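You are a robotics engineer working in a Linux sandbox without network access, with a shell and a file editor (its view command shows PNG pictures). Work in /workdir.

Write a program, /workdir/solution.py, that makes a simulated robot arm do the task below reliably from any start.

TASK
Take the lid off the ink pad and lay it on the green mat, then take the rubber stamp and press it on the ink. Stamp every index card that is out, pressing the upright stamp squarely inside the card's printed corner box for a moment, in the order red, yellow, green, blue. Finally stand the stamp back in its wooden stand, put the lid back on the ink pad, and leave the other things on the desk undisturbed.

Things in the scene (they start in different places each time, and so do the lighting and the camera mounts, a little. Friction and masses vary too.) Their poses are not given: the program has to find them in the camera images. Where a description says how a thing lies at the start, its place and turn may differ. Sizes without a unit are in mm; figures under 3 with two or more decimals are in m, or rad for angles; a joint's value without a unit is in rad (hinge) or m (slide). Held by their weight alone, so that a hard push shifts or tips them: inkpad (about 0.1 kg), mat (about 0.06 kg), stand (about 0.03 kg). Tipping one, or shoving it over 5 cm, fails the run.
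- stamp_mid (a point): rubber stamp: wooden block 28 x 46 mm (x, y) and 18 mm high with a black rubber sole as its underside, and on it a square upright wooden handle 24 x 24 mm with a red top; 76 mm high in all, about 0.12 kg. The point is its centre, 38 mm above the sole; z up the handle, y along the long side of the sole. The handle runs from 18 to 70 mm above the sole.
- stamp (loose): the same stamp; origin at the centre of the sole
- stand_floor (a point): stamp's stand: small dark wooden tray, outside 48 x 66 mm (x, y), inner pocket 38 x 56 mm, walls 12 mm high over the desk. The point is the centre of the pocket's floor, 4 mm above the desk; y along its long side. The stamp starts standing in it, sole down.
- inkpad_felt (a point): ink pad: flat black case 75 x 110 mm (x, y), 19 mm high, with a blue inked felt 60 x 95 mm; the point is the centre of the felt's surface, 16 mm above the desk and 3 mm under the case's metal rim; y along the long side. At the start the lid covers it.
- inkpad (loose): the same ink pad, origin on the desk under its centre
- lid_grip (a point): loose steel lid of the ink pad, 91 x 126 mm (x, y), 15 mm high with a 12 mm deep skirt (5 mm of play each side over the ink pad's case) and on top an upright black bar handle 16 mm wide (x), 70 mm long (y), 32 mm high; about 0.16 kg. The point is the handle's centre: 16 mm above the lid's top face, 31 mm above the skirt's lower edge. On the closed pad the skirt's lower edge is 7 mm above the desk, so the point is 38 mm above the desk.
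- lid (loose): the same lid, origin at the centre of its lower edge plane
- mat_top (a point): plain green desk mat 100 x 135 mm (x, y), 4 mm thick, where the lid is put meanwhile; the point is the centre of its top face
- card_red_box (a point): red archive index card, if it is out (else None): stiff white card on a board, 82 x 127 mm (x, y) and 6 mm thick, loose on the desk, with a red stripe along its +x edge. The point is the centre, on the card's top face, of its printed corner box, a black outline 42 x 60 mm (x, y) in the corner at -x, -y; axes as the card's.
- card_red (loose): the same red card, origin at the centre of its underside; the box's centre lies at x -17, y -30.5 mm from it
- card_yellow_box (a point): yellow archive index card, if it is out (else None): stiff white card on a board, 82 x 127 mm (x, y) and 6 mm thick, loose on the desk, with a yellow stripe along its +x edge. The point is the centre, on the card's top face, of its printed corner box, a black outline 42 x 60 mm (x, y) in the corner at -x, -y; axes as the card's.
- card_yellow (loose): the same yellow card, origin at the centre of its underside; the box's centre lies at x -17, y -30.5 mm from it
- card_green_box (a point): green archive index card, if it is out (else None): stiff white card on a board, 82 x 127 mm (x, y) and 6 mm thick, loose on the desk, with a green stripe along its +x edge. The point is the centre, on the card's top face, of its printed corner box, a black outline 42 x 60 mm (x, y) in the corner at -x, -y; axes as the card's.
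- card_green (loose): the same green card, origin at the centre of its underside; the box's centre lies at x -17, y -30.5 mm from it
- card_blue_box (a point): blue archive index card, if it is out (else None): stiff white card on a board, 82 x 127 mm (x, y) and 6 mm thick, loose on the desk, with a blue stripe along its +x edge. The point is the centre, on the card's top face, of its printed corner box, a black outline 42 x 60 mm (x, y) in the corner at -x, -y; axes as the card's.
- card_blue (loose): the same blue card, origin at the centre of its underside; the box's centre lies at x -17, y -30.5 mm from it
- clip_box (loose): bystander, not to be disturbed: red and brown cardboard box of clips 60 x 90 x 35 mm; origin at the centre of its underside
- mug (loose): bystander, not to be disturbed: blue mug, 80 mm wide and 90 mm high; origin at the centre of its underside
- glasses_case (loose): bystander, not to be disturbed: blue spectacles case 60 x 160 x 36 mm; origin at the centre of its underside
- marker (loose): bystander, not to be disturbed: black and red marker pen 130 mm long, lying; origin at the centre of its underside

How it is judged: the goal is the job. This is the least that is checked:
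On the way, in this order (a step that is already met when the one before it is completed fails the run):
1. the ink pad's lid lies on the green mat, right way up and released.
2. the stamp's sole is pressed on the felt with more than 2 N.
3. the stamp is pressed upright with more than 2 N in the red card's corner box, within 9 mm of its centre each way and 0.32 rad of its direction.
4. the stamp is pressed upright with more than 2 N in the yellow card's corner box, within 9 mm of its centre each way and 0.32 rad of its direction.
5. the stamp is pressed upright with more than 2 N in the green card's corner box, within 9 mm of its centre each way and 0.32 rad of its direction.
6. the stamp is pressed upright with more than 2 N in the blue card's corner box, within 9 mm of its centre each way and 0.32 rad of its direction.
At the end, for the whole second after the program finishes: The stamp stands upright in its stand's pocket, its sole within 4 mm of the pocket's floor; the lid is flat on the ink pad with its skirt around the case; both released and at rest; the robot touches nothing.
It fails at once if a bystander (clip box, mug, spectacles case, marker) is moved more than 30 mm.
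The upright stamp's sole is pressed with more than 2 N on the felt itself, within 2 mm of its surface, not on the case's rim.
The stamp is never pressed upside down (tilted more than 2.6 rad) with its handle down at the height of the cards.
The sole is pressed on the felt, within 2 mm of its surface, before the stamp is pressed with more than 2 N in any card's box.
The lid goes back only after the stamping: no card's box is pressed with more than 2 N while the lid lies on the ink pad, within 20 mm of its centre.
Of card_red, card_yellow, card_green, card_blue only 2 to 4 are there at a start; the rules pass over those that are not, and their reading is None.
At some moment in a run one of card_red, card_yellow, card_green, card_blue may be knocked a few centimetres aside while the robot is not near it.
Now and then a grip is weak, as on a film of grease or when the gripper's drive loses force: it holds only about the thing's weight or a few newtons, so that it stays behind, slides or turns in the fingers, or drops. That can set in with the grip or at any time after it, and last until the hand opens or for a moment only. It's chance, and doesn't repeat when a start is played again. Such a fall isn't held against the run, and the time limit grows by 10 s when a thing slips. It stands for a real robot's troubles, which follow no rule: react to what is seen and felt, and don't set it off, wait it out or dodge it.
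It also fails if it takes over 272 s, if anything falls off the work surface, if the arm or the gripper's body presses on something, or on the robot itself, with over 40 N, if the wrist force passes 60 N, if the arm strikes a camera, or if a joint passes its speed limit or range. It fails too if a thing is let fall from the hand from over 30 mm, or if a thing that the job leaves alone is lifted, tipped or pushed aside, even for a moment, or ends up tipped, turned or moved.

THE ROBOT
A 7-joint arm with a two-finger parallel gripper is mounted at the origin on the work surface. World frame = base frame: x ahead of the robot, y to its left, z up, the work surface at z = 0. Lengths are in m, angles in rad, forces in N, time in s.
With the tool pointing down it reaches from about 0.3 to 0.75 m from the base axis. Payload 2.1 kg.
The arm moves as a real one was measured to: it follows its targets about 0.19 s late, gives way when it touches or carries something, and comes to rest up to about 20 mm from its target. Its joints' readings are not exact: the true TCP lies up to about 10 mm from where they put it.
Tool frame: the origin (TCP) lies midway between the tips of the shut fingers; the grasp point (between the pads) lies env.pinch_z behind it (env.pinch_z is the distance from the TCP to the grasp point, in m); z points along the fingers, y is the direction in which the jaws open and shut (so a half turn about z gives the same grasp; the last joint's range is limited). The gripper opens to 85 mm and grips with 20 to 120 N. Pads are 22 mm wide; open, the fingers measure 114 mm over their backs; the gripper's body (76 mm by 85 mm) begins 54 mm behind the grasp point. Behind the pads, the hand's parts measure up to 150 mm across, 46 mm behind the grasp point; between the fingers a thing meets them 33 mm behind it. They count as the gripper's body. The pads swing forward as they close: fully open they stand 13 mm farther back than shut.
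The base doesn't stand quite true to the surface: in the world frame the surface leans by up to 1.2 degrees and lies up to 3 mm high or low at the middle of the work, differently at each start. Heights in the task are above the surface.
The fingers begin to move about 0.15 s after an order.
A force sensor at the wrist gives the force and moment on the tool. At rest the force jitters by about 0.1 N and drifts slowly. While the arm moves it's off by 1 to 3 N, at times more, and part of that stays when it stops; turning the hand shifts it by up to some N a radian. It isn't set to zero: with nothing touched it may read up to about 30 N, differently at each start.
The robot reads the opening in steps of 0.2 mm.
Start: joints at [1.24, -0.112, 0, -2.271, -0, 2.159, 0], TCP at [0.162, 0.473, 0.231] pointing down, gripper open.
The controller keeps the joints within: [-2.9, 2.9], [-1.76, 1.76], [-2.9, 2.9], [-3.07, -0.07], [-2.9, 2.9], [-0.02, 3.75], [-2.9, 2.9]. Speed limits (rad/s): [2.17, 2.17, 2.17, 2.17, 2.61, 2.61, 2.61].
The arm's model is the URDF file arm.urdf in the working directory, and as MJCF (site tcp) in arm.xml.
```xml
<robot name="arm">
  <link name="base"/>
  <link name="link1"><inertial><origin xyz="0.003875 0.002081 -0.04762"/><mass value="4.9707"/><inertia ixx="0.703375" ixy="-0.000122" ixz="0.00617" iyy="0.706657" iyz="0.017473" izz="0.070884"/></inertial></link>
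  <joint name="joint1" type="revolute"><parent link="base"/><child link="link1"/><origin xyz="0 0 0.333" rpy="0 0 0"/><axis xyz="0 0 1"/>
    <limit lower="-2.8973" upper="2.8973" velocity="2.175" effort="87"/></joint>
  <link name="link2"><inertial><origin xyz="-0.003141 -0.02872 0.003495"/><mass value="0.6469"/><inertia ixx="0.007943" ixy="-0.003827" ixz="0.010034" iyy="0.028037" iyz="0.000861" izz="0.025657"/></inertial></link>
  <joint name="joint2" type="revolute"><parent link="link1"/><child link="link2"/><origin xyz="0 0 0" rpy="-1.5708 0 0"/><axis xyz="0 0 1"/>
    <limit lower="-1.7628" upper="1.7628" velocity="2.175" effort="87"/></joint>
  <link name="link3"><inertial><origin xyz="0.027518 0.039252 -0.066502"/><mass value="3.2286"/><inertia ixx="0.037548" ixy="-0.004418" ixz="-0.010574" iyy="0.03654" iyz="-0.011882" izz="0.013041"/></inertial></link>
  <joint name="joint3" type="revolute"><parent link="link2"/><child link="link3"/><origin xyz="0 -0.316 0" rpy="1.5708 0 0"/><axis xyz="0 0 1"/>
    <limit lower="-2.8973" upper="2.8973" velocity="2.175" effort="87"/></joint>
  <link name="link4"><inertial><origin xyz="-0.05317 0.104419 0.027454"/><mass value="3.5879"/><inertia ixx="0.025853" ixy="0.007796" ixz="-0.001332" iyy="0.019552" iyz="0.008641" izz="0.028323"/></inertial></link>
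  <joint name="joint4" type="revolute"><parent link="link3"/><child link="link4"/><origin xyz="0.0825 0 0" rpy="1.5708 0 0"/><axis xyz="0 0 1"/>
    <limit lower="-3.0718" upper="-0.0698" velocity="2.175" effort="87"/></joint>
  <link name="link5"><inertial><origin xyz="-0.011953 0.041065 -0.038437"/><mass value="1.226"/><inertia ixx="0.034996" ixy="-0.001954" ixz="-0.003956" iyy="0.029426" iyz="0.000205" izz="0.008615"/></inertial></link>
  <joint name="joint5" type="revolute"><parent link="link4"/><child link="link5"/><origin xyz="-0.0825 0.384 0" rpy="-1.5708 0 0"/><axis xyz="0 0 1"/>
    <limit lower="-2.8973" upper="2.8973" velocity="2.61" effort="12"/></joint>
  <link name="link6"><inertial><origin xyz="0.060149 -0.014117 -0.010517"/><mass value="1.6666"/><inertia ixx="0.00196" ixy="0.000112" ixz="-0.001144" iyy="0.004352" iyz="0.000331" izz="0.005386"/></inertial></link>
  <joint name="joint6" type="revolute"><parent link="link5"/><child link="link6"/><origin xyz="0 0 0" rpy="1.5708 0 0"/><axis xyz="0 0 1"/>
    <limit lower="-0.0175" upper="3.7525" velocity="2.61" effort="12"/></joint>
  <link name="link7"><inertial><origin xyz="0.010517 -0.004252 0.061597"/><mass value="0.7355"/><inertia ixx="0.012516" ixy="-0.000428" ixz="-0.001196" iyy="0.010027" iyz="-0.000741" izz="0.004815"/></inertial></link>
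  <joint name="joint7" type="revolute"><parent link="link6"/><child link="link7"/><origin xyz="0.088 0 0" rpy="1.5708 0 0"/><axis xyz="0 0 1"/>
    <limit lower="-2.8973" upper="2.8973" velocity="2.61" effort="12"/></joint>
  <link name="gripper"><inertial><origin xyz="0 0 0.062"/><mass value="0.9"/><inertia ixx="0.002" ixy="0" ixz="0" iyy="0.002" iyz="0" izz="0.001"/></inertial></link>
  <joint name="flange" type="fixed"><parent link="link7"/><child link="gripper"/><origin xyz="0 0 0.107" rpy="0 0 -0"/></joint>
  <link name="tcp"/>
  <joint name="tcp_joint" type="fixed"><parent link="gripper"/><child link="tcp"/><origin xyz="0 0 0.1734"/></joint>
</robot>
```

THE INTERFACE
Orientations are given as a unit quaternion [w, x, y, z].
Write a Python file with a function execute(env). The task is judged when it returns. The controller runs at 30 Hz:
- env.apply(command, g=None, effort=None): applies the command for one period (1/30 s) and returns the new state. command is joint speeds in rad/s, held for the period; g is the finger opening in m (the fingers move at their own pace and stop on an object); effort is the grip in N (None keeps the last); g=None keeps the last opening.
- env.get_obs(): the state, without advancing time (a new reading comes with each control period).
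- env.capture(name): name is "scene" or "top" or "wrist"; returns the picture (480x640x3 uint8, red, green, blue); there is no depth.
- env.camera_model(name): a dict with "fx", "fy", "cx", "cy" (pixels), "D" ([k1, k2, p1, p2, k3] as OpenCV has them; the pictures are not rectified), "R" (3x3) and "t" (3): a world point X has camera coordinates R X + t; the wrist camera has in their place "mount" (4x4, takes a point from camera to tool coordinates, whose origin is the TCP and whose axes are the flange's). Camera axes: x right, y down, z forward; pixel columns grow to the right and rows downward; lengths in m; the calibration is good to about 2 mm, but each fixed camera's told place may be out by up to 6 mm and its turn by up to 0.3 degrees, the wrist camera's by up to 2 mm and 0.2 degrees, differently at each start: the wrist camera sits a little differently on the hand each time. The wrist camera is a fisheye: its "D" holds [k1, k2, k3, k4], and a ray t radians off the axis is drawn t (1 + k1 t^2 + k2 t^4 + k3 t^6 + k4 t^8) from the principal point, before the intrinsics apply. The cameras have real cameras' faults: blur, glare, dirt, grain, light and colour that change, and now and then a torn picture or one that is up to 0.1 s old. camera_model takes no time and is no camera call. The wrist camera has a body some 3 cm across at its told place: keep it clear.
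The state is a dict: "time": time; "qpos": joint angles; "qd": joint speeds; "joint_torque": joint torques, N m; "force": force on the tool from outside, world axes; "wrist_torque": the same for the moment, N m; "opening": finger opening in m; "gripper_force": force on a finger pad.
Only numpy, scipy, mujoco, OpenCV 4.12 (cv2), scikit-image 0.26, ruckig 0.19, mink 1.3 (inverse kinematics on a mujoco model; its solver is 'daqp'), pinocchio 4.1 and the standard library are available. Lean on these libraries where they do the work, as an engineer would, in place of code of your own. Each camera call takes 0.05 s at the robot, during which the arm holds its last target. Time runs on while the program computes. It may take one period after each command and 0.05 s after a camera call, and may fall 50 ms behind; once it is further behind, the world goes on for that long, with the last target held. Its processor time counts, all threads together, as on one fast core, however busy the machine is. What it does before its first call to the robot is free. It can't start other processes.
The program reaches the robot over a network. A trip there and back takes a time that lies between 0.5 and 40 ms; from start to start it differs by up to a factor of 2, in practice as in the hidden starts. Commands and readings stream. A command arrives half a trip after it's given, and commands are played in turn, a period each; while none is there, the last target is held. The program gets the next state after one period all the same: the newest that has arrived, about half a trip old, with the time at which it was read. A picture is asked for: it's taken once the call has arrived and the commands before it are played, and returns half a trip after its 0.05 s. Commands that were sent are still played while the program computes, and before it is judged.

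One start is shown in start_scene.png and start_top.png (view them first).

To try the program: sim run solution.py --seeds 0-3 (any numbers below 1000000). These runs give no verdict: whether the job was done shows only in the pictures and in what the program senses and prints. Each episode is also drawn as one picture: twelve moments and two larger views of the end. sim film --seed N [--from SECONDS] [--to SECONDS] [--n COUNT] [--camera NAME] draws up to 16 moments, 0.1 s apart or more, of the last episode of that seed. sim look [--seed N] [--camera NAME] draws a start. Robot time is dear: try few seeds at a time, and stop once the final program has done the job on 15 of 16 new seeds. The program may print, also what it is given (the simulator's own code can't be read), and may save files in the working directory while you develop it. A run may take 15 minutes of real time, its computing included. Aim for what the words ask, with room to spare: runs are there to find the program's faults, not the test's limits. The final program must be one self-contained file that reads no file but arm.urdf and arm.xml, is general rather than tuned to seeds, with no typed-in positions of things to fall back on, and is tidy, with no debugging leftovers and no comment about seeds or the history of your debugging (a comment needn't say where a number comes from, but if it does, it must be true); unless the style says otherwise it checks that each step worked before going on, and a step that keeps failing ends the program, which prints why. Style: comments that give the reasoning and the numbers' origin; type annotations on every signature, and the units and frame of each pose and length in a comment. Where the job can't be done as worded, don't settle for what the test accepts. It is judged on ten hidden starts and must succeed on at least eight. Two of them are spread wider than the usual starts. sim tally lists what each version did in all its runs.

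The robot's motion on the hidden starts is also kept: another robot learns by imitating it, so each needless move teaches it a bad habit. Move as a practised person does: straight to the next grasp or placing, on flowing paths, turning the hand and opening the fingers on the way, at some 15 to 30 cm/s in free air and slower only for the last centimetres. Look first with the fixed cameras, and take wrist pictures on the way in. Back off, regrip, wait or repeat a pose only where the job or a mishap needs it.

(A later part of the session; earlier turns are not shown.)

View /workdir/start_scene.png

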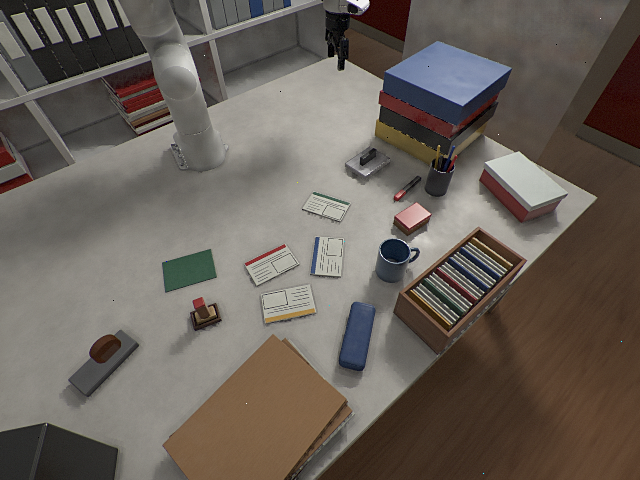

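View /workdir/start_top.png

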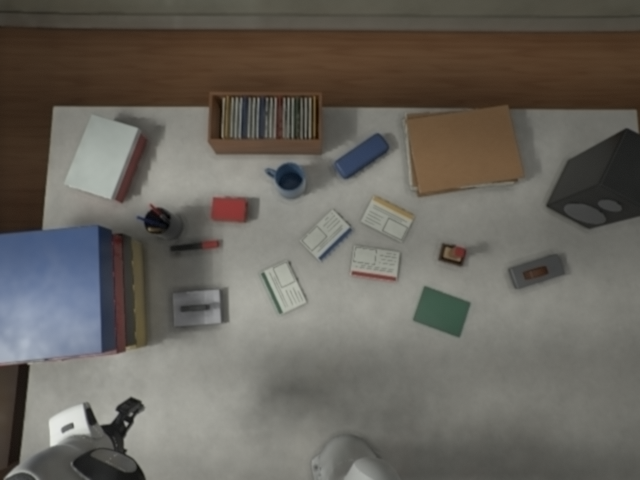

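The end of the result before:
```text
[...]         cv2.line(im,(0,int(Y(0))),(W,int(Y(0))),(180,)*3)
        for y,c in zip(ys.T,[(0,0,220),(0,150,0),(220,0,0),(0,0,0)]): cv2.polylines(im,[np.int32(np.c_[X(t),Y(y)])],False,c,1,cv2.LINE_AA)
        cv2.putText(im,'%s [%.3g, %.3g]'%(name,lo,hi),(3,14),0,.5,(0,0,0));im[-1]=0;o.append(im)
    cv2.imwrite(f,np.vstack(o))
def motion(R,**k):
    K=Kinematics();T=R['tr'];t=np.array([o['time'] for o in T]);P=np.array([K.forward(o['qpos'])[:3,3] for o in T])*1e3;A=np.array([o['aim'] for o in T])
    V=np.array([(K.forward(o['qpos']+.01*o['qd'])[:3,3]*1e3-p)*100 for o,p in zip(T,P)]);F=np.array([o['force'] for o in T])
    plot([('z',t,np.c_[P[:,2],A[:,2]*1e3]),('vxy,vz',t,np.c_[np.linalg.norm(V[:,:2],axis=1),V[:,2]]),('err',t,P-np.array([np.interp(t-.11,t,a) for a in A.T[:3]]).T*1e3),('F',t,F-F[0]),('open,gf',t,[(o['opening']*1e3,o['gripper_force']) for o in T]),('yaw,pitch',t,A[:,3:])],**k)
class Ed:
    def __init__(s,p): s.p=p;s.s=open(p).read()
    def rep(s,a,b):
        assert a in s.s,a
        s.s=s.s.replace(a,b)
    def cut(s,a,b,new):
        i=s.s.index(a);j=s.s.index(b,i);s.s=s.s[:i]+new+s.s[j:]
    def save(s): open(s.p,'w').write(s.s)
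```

```bash
cd /workdir && sed -n 305,322p src/b_vision.py; ls -la runs | tail -30; grep -vE ' (look|held) ' last.txt | sed -E 's/([0-9]\.[0-9]{3})[0-9]+/\1/g' | cut -c1-190; sim tally | tail -8
```

View /workdir/start_scene.png

```text
    """A level rectangle, centred on the place sought, that stands out from its border."""
    contrast: tuple[float, float, float]
    size: tuple[float, float]  # mm, along the thing's x and y
    border: float = 9.0  # mm


CELL = 0.004  # m; side of a grid's cells, about what a fixed camera resolves.
YAWS = np.arange(18) * np.pi / 18  # rad; the turns at which a patch is tried.
STRIPE = {name: Patch(colour, (12, 123), 14) for name, colour in COLOURS.items()}
MAT_FACE = Patch(COLOURS["green"], (100, 135))
LID_BAR, LID_FACE = Patch(DARK, (18, 70), 16), Patch(EITHER, (91, 126))
STAND_FACE, STAMP_TOP = Patch(DARK, (48, 66)), Patch(COLOURS["red"], (24, 24))
STAMP_SIDE = Patch(WOOD, (26, 70))
MUG_MOUTH = Patch(COLOURS["blue"], (66, 66), 16)


@cache
def patch_filters(patch: Patch, shape: tuple[int, int]) -> Array:
total 370660
drwxr-xr-x 2 agent agent     4096 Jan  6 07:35 .
drwxr-xr-x 6 agent agent     4096 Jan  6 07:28 ..
-rw-r--r-- 1 agent agent 21778449 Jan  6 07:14 0.pkl
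-rw-r--r-- 1 agent agent     3639 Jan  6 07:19 0.txt
-rw-r--r-- 1 agent agent 27531215 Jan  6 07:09 1.pkl
-rw-r--r-- 1 agent agent     6433 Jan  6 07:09 1.txt
-rw-r--r-- 1 agent agent 22766838 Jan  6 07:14 2.pkl
-rw-r--r-- 1 agent agent     3876 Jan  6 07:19 2.txt
-rw-r--r-- 1 agent agent 39513987 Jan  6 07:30 3.pkl
-rw-r--r-- 1 agent agent     6736 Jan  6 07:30 3.txt
-rw-r--r-- 1 agent agent 34735985 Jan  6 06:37 4.pkl
-rw-r--r-- 1 agent agent     5485 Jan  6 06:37 4.txt
-rw-r--r-- 1 agent agent 67108864 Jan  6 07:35 5.pkl
-rw-r--r-- 1 agent agent    17952 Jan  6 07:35 5.txt
-rw-r--r-- 1 agent agent 34995381 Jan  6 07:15 6.pkl
-rw-r--r-- 1 agent agent     6643 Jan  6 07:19 6.txt
-rw-r--r-- 1 agent agent 47250436 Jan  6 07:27 7.pkl
-rw-r--r-- 1 agent agent     7978 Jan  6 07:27 7.txt
-rw-r--r-- 1 agent agent 33891532 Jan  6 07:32 8.pkl
-rw-r--r-- 1 agent agent     6100 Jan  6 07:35 8.txt
-rw-r--r-- 1 agent agent 49866081 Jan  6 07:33 9.pkl
-rw-r--r-- 1 agent agent    10800 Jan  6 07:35 9.txt
seed 5: stopped at 95.15 s: the program stopped with an error, or used up its computing time (95.15 s, 5.32 s of it while the program computed)
  peaks (forces smoothed over 0.04 s; joint_speed as a share of its limit): {'wrist_N': 17.94, 'joint_speed': 0.91}
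  printed:
    5.04 grip lid 0.014 62.181 [-0.5 -0.3  1.2]
    8.67 touch 20.983 [2.  0.1 4.9]
    11.57 grip stamp 0.023 58.355 [1.  0.5 1.1]
    15.49 touch 8.833 [ 0.3  1.2 -3.6]
    16.73 INJECT
    16.89 WEAK 2.460
    Lost the stamp at 17.4 s; looking for it.
    18.62 search stamp 0.628 [0.41, 0.0, 0.84] [424.4   3.4   2.9] [ 17.4  16.9 999.7]
    22.06 grip stamp 0.0 0.0 [-0.  -0.5  0.9]
    Lost the stamp at 22.1 s; looking for it.
    23.38 search stamp 0.747 [0.77, 0.0, 0.93] [438.2  -8.3  26. ] [-794.5  575.9 -192.7]
    23.38 plan 0.785 -1.0 2.0 [ 411.1   11.5   12.6 2506.7  979.3  -10.6] [ 399.7  -46.8   31.   999.5 -795.4   16.1]
    26.63 grip stamp 0.023 59.489 [-0.4 -0.3 -0.7]
    32.24 touch 13.718 [-1.2 -0.4 -0.3]
    35.77 grip stamp 0.023 58.790 [-0.1  1.6  0.2]
    36.64 facing [100.   27.3]
    39.08 touch 8.321 [-1.4  0.1 -2. ]
    39.13 TRUTH red card sup 0.83 0.47 xyz [-4.3  2.1 -2.8] yaw -0.033 tilt 0.014
    42.31 touch 7.823 [-0.9  0.1  1.2]
    42.36 TRUTH yellow card sup 0.67 0.62 xyz [-1.3  2.6  1.7] yaw -0.006 tilt 0.011
    44.89 touch 8.103 [-0.   0.7  0.3]
    44.94 TRUTH blue card sup 0.76 0.48 xyz [-0.3  2.5  1.9] yaw -0.017 tilt 0.012
    45.98 INJECT
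    46.14 WEAK 1.977e-06
    Traceback (most recent call last):
      File "/workdir/dev.py", line 1571, in execute
        pickle.dump(dict(ev=EV,tr=TR,pics=r.pics,cams={n:env.camera_model(n) for n in('top','scene','wrist')}),open('runs/k%s.pkl'%k,'wb'))
        ~~~~~~~~~~~^^^^^^^^^^^^^^^^^^^^^^^^^^^^^^^^^^^^^^^^^^^^^^^^^^^^^^^^^^^^^^^^^^^^^^^^^^^^^^^^^^^^^^^^^^^^^^^^^^^^^^^^^^^^^^^^^^^^^^^^
    OSError: [Errno 27] File too large
    Lost the stamp at 46.5 s; looking for it.
    47.82 search stamp 0.607 [0.35, 0.02, 0.82] [544.9 131.8  18.4] [814.4 579.6 -27.9]
    47.82 plan -0.959 -1.0 2.0 [  576.6   154.2    14.4 -2526.   -638.8     5. ] [  376.3   182.2    39.9 -1566.1   979.9   -15.2]
    52.78 grip stamp 0.022 59.379 [ 2.7  1.  -0.3]
    58.09 touch 9.894 [ 1.4 -1.7  0.9]
    61.91 grip stamp 0.023 60.069 [-1.1  0.2  1.2]
    62.78 facing [14.9 96. ]
    66.08 touch 6.708 [ 0.5  0.9 13.3]
    Could not stand the stamp in its stand at 67.8 s; trying again.
    69.57 touch 6.785 [-0.4  0.9 14.2]
    71.06 search stamp 0.457 [0.5, 0.26, 0.49] [563.7 200.5   4.2] [   5.    -6.2 1000. ]
    73.63 search stamp 0.549 [0.09, 0.7] [515.8 226.3  25.6] [ 893.2 -407.8 -189.3]
    Could not stand the stamp in its stand at 73.6 s; trying again.
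    73.63 plan -0.959 1.0 2.0 [ 548.4  211.8   11.1 2732.  -801.1  -32. ] [ 382.3  178.6   37.9 2442.1  938.1  -15.9]
    76.98 blocked
    77.72 grip stamp 0.026 37.041 [1.6 1.5 5.5]
    77.75 WEAK 5.941
    Lost the stamp at 77.8 s; looking for it.
    80.24 search stamp 0.561 [0.7, 0.4, 0.18] [560.6 206.7  14.5] [-271.  -960.1  -69. ]
    80.24 plan -0.959 1.0 2.0 [ 549.4  170.3    7.5 1254.7 -678.8   71.3] [ 379.5  180.    41.5 2442.8  934.6  -14.9]
    83.67 grip stamp 0.027 61.028 [-1.1 -1.  -0.6]
    89.17 touch 10.532 [-1.1  0.1 -3.8]
    92.89 grip stamp 0.028 57.959 [ 0.1 -0.7  1.3]
    Lost the stamp at 92.9 s; looking for it.
    94.25 search stamp 0.680 [0.61, 0.01, 0.86] [373.6 186.7   4.1] [-16.4  19.5 999.7]
    Stopped: could not stand the stamp in its stand in 5 tries.
    KEY 1425552
seed 8: ran (38.95 s, 1.86 s of it while the program computed)
  peaks (forces smoothed over 0.04 s; joint_speed as a share of its limit): {'wrist_N': 9.77, 'joint_speed': 0.66}
  printed:
    5.12 grip lid 0.014 60.385 [0.1 0.6 1.5]
    5.38 WEAK 21.126
    The grip on the lid is weak at 5.4 s; gripping anew.
    5.98 grip lid 0.014 60.256 [ 0.5  0.2 -2. ]
    8.65 WEAK 20.091
    9.91 touch 4.336 [-0.7 -0.9  4.7]
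    14.57 grip stamp 0.023 58.721 [ 0.3 -0.2  1.6]
    15.80 INJECT
    15.98 WEAK 0.0
    16.68 touch 8.476 [ 2.3 -1.  10.7]
    20.33 touch 9.445 [-0.  -0.1  2.1]
    20.38 TRUTH red card sup 0.96 0.24 xyz [ 0.1  1.2 -0.1] yaw -0.001 tilt 0.006
    23.02 touch 7.574 [-0.3 -0.6  0.1]
    23.07 TRUTH green card sup 0.92 0.28 xyz [-2.7 -3.  -0.6] yaw -0.011 tilt 0.001
    24.43 refind 0.989 [ 6.3 72.   1.2  3.7 -5.4 -2. ]
    26.18 touch 8.304 [0.9 0.4 0.2]
    26.23 TRUTH blue card sup 0.91 0.27 xyz [-1.6 -0.5 -0.4] yaw -0.002 tilt 0.003
    27.27 INJECT
    27.43 WEAK 3.233
    Lost the stamp at 27.8 s; looking for it.
    29.25 search stamp 0.533 [0.8, 0.0, 0.0] [429.8 271.7  33.8] [ 905.1  394.3 -158.9]
    29.25 plan -0.959 1.0 2.0 [ 463.1  286.3   19.9 3552.8 -770.5   -0.6] [ 375.2  276.4   34.9 2659.5  957.    11.1]
    33.80 blocked
    34.60 grip stamp 0.0 2.063 [1.2 2.2 2.2]
    Lost the stamp at 34.6 s; looking for it.
    37.02 search stamp 0.668 [0.73, 0.52, 0.58] [ 681.6 -195.7   13.9] [881.5 470.5 -39.3]
    Stopped: the arm cannot reach the fallen stamp in a way that would stand it up.
    KEY 170541
seed 9: ran (53.79 s, 2.43 s of it while the program computed)
  peaks (forces smoothed over 0.04 s; joint_speed as a share of its limit): {'wrist_N': 16.24, 'joint_speed': 0.96}
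  printed:
    3.47 grip lid 0.014 60.827 [-0.4  0.2  1.1]
    5.83 touch 5.508 [-0.3 -0.2 -0.6]
    10.06 grip stamp 0.023 58.683 [ 0.3 -0.3  1.4]
    13.39 touch 9.722 [ 1.7 -0.5  1.5]
    14.62 INJECT
    14.79 WEAK 0.090
    Lost the stamp at 15.1 s; looking for it.
    16.40 search stamp 0.663 [0.0, 0.61, 0.84] [447.  -16.6  30.9] [ -55.1  978.7 -197.9]
    16.40 plan 0.785 -1.0 2.0 [ 445.1   16.7   17.3 1624.2  984.7   -3.9] [ 357.2 -139.2   37.4  752.  -777.3    1.8]
    20.06 grip stamp 0.023 58.749 [0.1 0.6 0.1]
    25.47 touch 15.244 [-0.9 -0.1  1.7]
    28.97 grip stamp 0.023 58.714 [0.2 1.2 0.2]
    29.83 facing [80.   9.2]
    32.38 touch 8.494 [-0.1  1.8 -0.2]
    32.42 TRUTH red card sup 1.00 0.74 xyz [ 0.8  1.  -0.2] yaw -0.016 tilt 0.002
    35.42 touch 7.564 [-0.9  0.1 -0.5]
    35.48 TRUTH yellow card sup 1.00 1.00 xyz [-0.4  1.5 -0.9] yaw 0.005 tilt 0.009
    38.05 touch 9.282 [ 0.8 -0.6 -0.9]
    38.10 TRUTH green card sup 1.00 0.21 xyz [-3.1 -0.5 -1.1] yaw -0.004 tilt 0.001
    39.18 INJECT
    39.35 WEAK 0.0
    Lost the stamp at 39.7 s; looking for it.
    40.83 search stamp 0.617 [0.89, 0.03, 0.13] [ 660.1 -199.9    3.9] [ 13.1   4.7 999.9]
    44.39 grip stamp 0.0 0.0 [ 0.2 -0.1  1.6]
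    Lost the stamp at 44.4 s; looking for it.
    45.75 search stamp 0.579 [0.0, 0.0, 0.87] [487.5  79.5  16.8] [-994.7 -102.2  -10.3]
    45.75 plan -1.134 -1.0 2.0 [ 445.8   75.2   11.3  103.5 -446.6   -2.7] [  319.8   213.2    45.4 -1452.2  1132.6   -31.5]
    49.75 grip stamp -0.0 0.292 [-0.1 -2.  -3.4]
    Lost the stamp at 49.8 s; looking for it.
    51.88 search stamp 0.512 [0.7, 0.27, 0.01] [ 490.2 -468.7   13.7] [ 206.7 -977.1  -51.4]
    Stopped: the arm cannot reach the fallen stamp in a way that would stand it up.
    KEY 3375999
seed 5 drawn, picture: /workdir/pics/film_56_5.png
seed 8 drawn, picture: /workdir/pics/film_56_8.png
seed 9 drawn, picture: /workdir/pics/film_56_9.png
3 run
version 6, dev.py: 2 runs, on seeds 1,5; peak wrist force 15 N, highest fall 8 mm, largest shift of a thing to be left alone 0 mm
version 7, dev.py: 1 runs, on seeds 5; peak wrist force 4 N, highest fall 0 mm, largest shift of a thing to be left alone 0 mm
version 8, dev.py: 2 runs, on seeds 1,5; peak wrist force 15 N, highest fall 0 mm, largest shift of a thing to be left alone 0 mm
version 9, dev.py: 4 runs, on seeds 0,2-3,6; peak wrist force 23 N, highest fall 0 mm, largest shift of a thing to be left alone 0 mm
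version 10, dev.py: 2 runs, on seeds 3,7; peak wrist force 18 N, highest fall 34 mm, largest shift of a thing to be left alone 0 mm
version 11, dev.py: 1 runs, on seeds 3; peak wrist force 10 N, highest fall 32 mm, largest shift of a thing to be left alone 0 mm
version 12, dev.py: 3 runs, on seeds 5,8-9; peak wrist force 18 N, highest fall 35 mm, largest shift of a thing to be left alone 8 mm
The program as it stands hasn't run.
```

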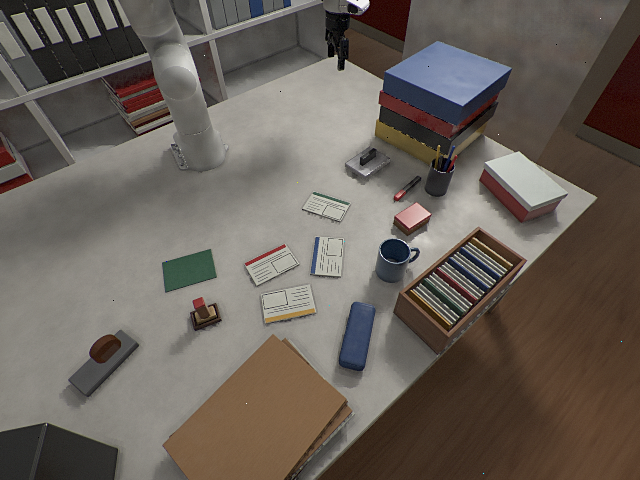

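```bash
cd /workdir && export OMP_NUM_THREADS=1 && cat > t1.py <<'E'
exec(open('an.py').read())
o=[]
for s,t0 in((8,28),(9,40)):
    R=load(s);print([(p[0],round(p[1]['time'],1)) for p in R['pics'] if p[1]['time']>t0])
    ps=[p for p in R['pics'] if p[1]['time']>t0]
    sel=[];i=0
    for i,p in enumerate(ps):
        if p[0]=='top' and len(sel)<6: sel+=[ps[i-1],p,ps[i+1]]
    for p in sel:
        im=p[2].copy();cv2.putText(im,'%d %s %.1f'%(s,p[0],p[1]['time']),(5,20),0,.7,(255,255,0),2);o.append(im)
sheet(o,3)
E
python t1.py
```

View /workdir/pics/a.png

```text
[('wrist', 29.1), ('top', 29.1), ('scene', 29.2), ('wrist', 31.9), ('wrist', 32.3), ('wrist', 32.6), ('wrist', 32.9), ('wrist', 33.1), ('wrist', 36.9), ('top', 36.9), ('scene', 37.0)]
[('wrist', 40.7), ('top', 40.7), ('scene', 40.8), ('wrist', 41.5), ('wrist', 41.9), ('wrist', 42.3), ('wrist', 42.5), ('wrist', 42.8), ('wrist', 45.6), ('top', 45.6), ('scene', 45.7), ('wrist', 47.3), ('wrist', 47.7), ('wrist', 47.9), ('wrist', 51.7), ('top', 51.8), ('scene', 51.8)]
```

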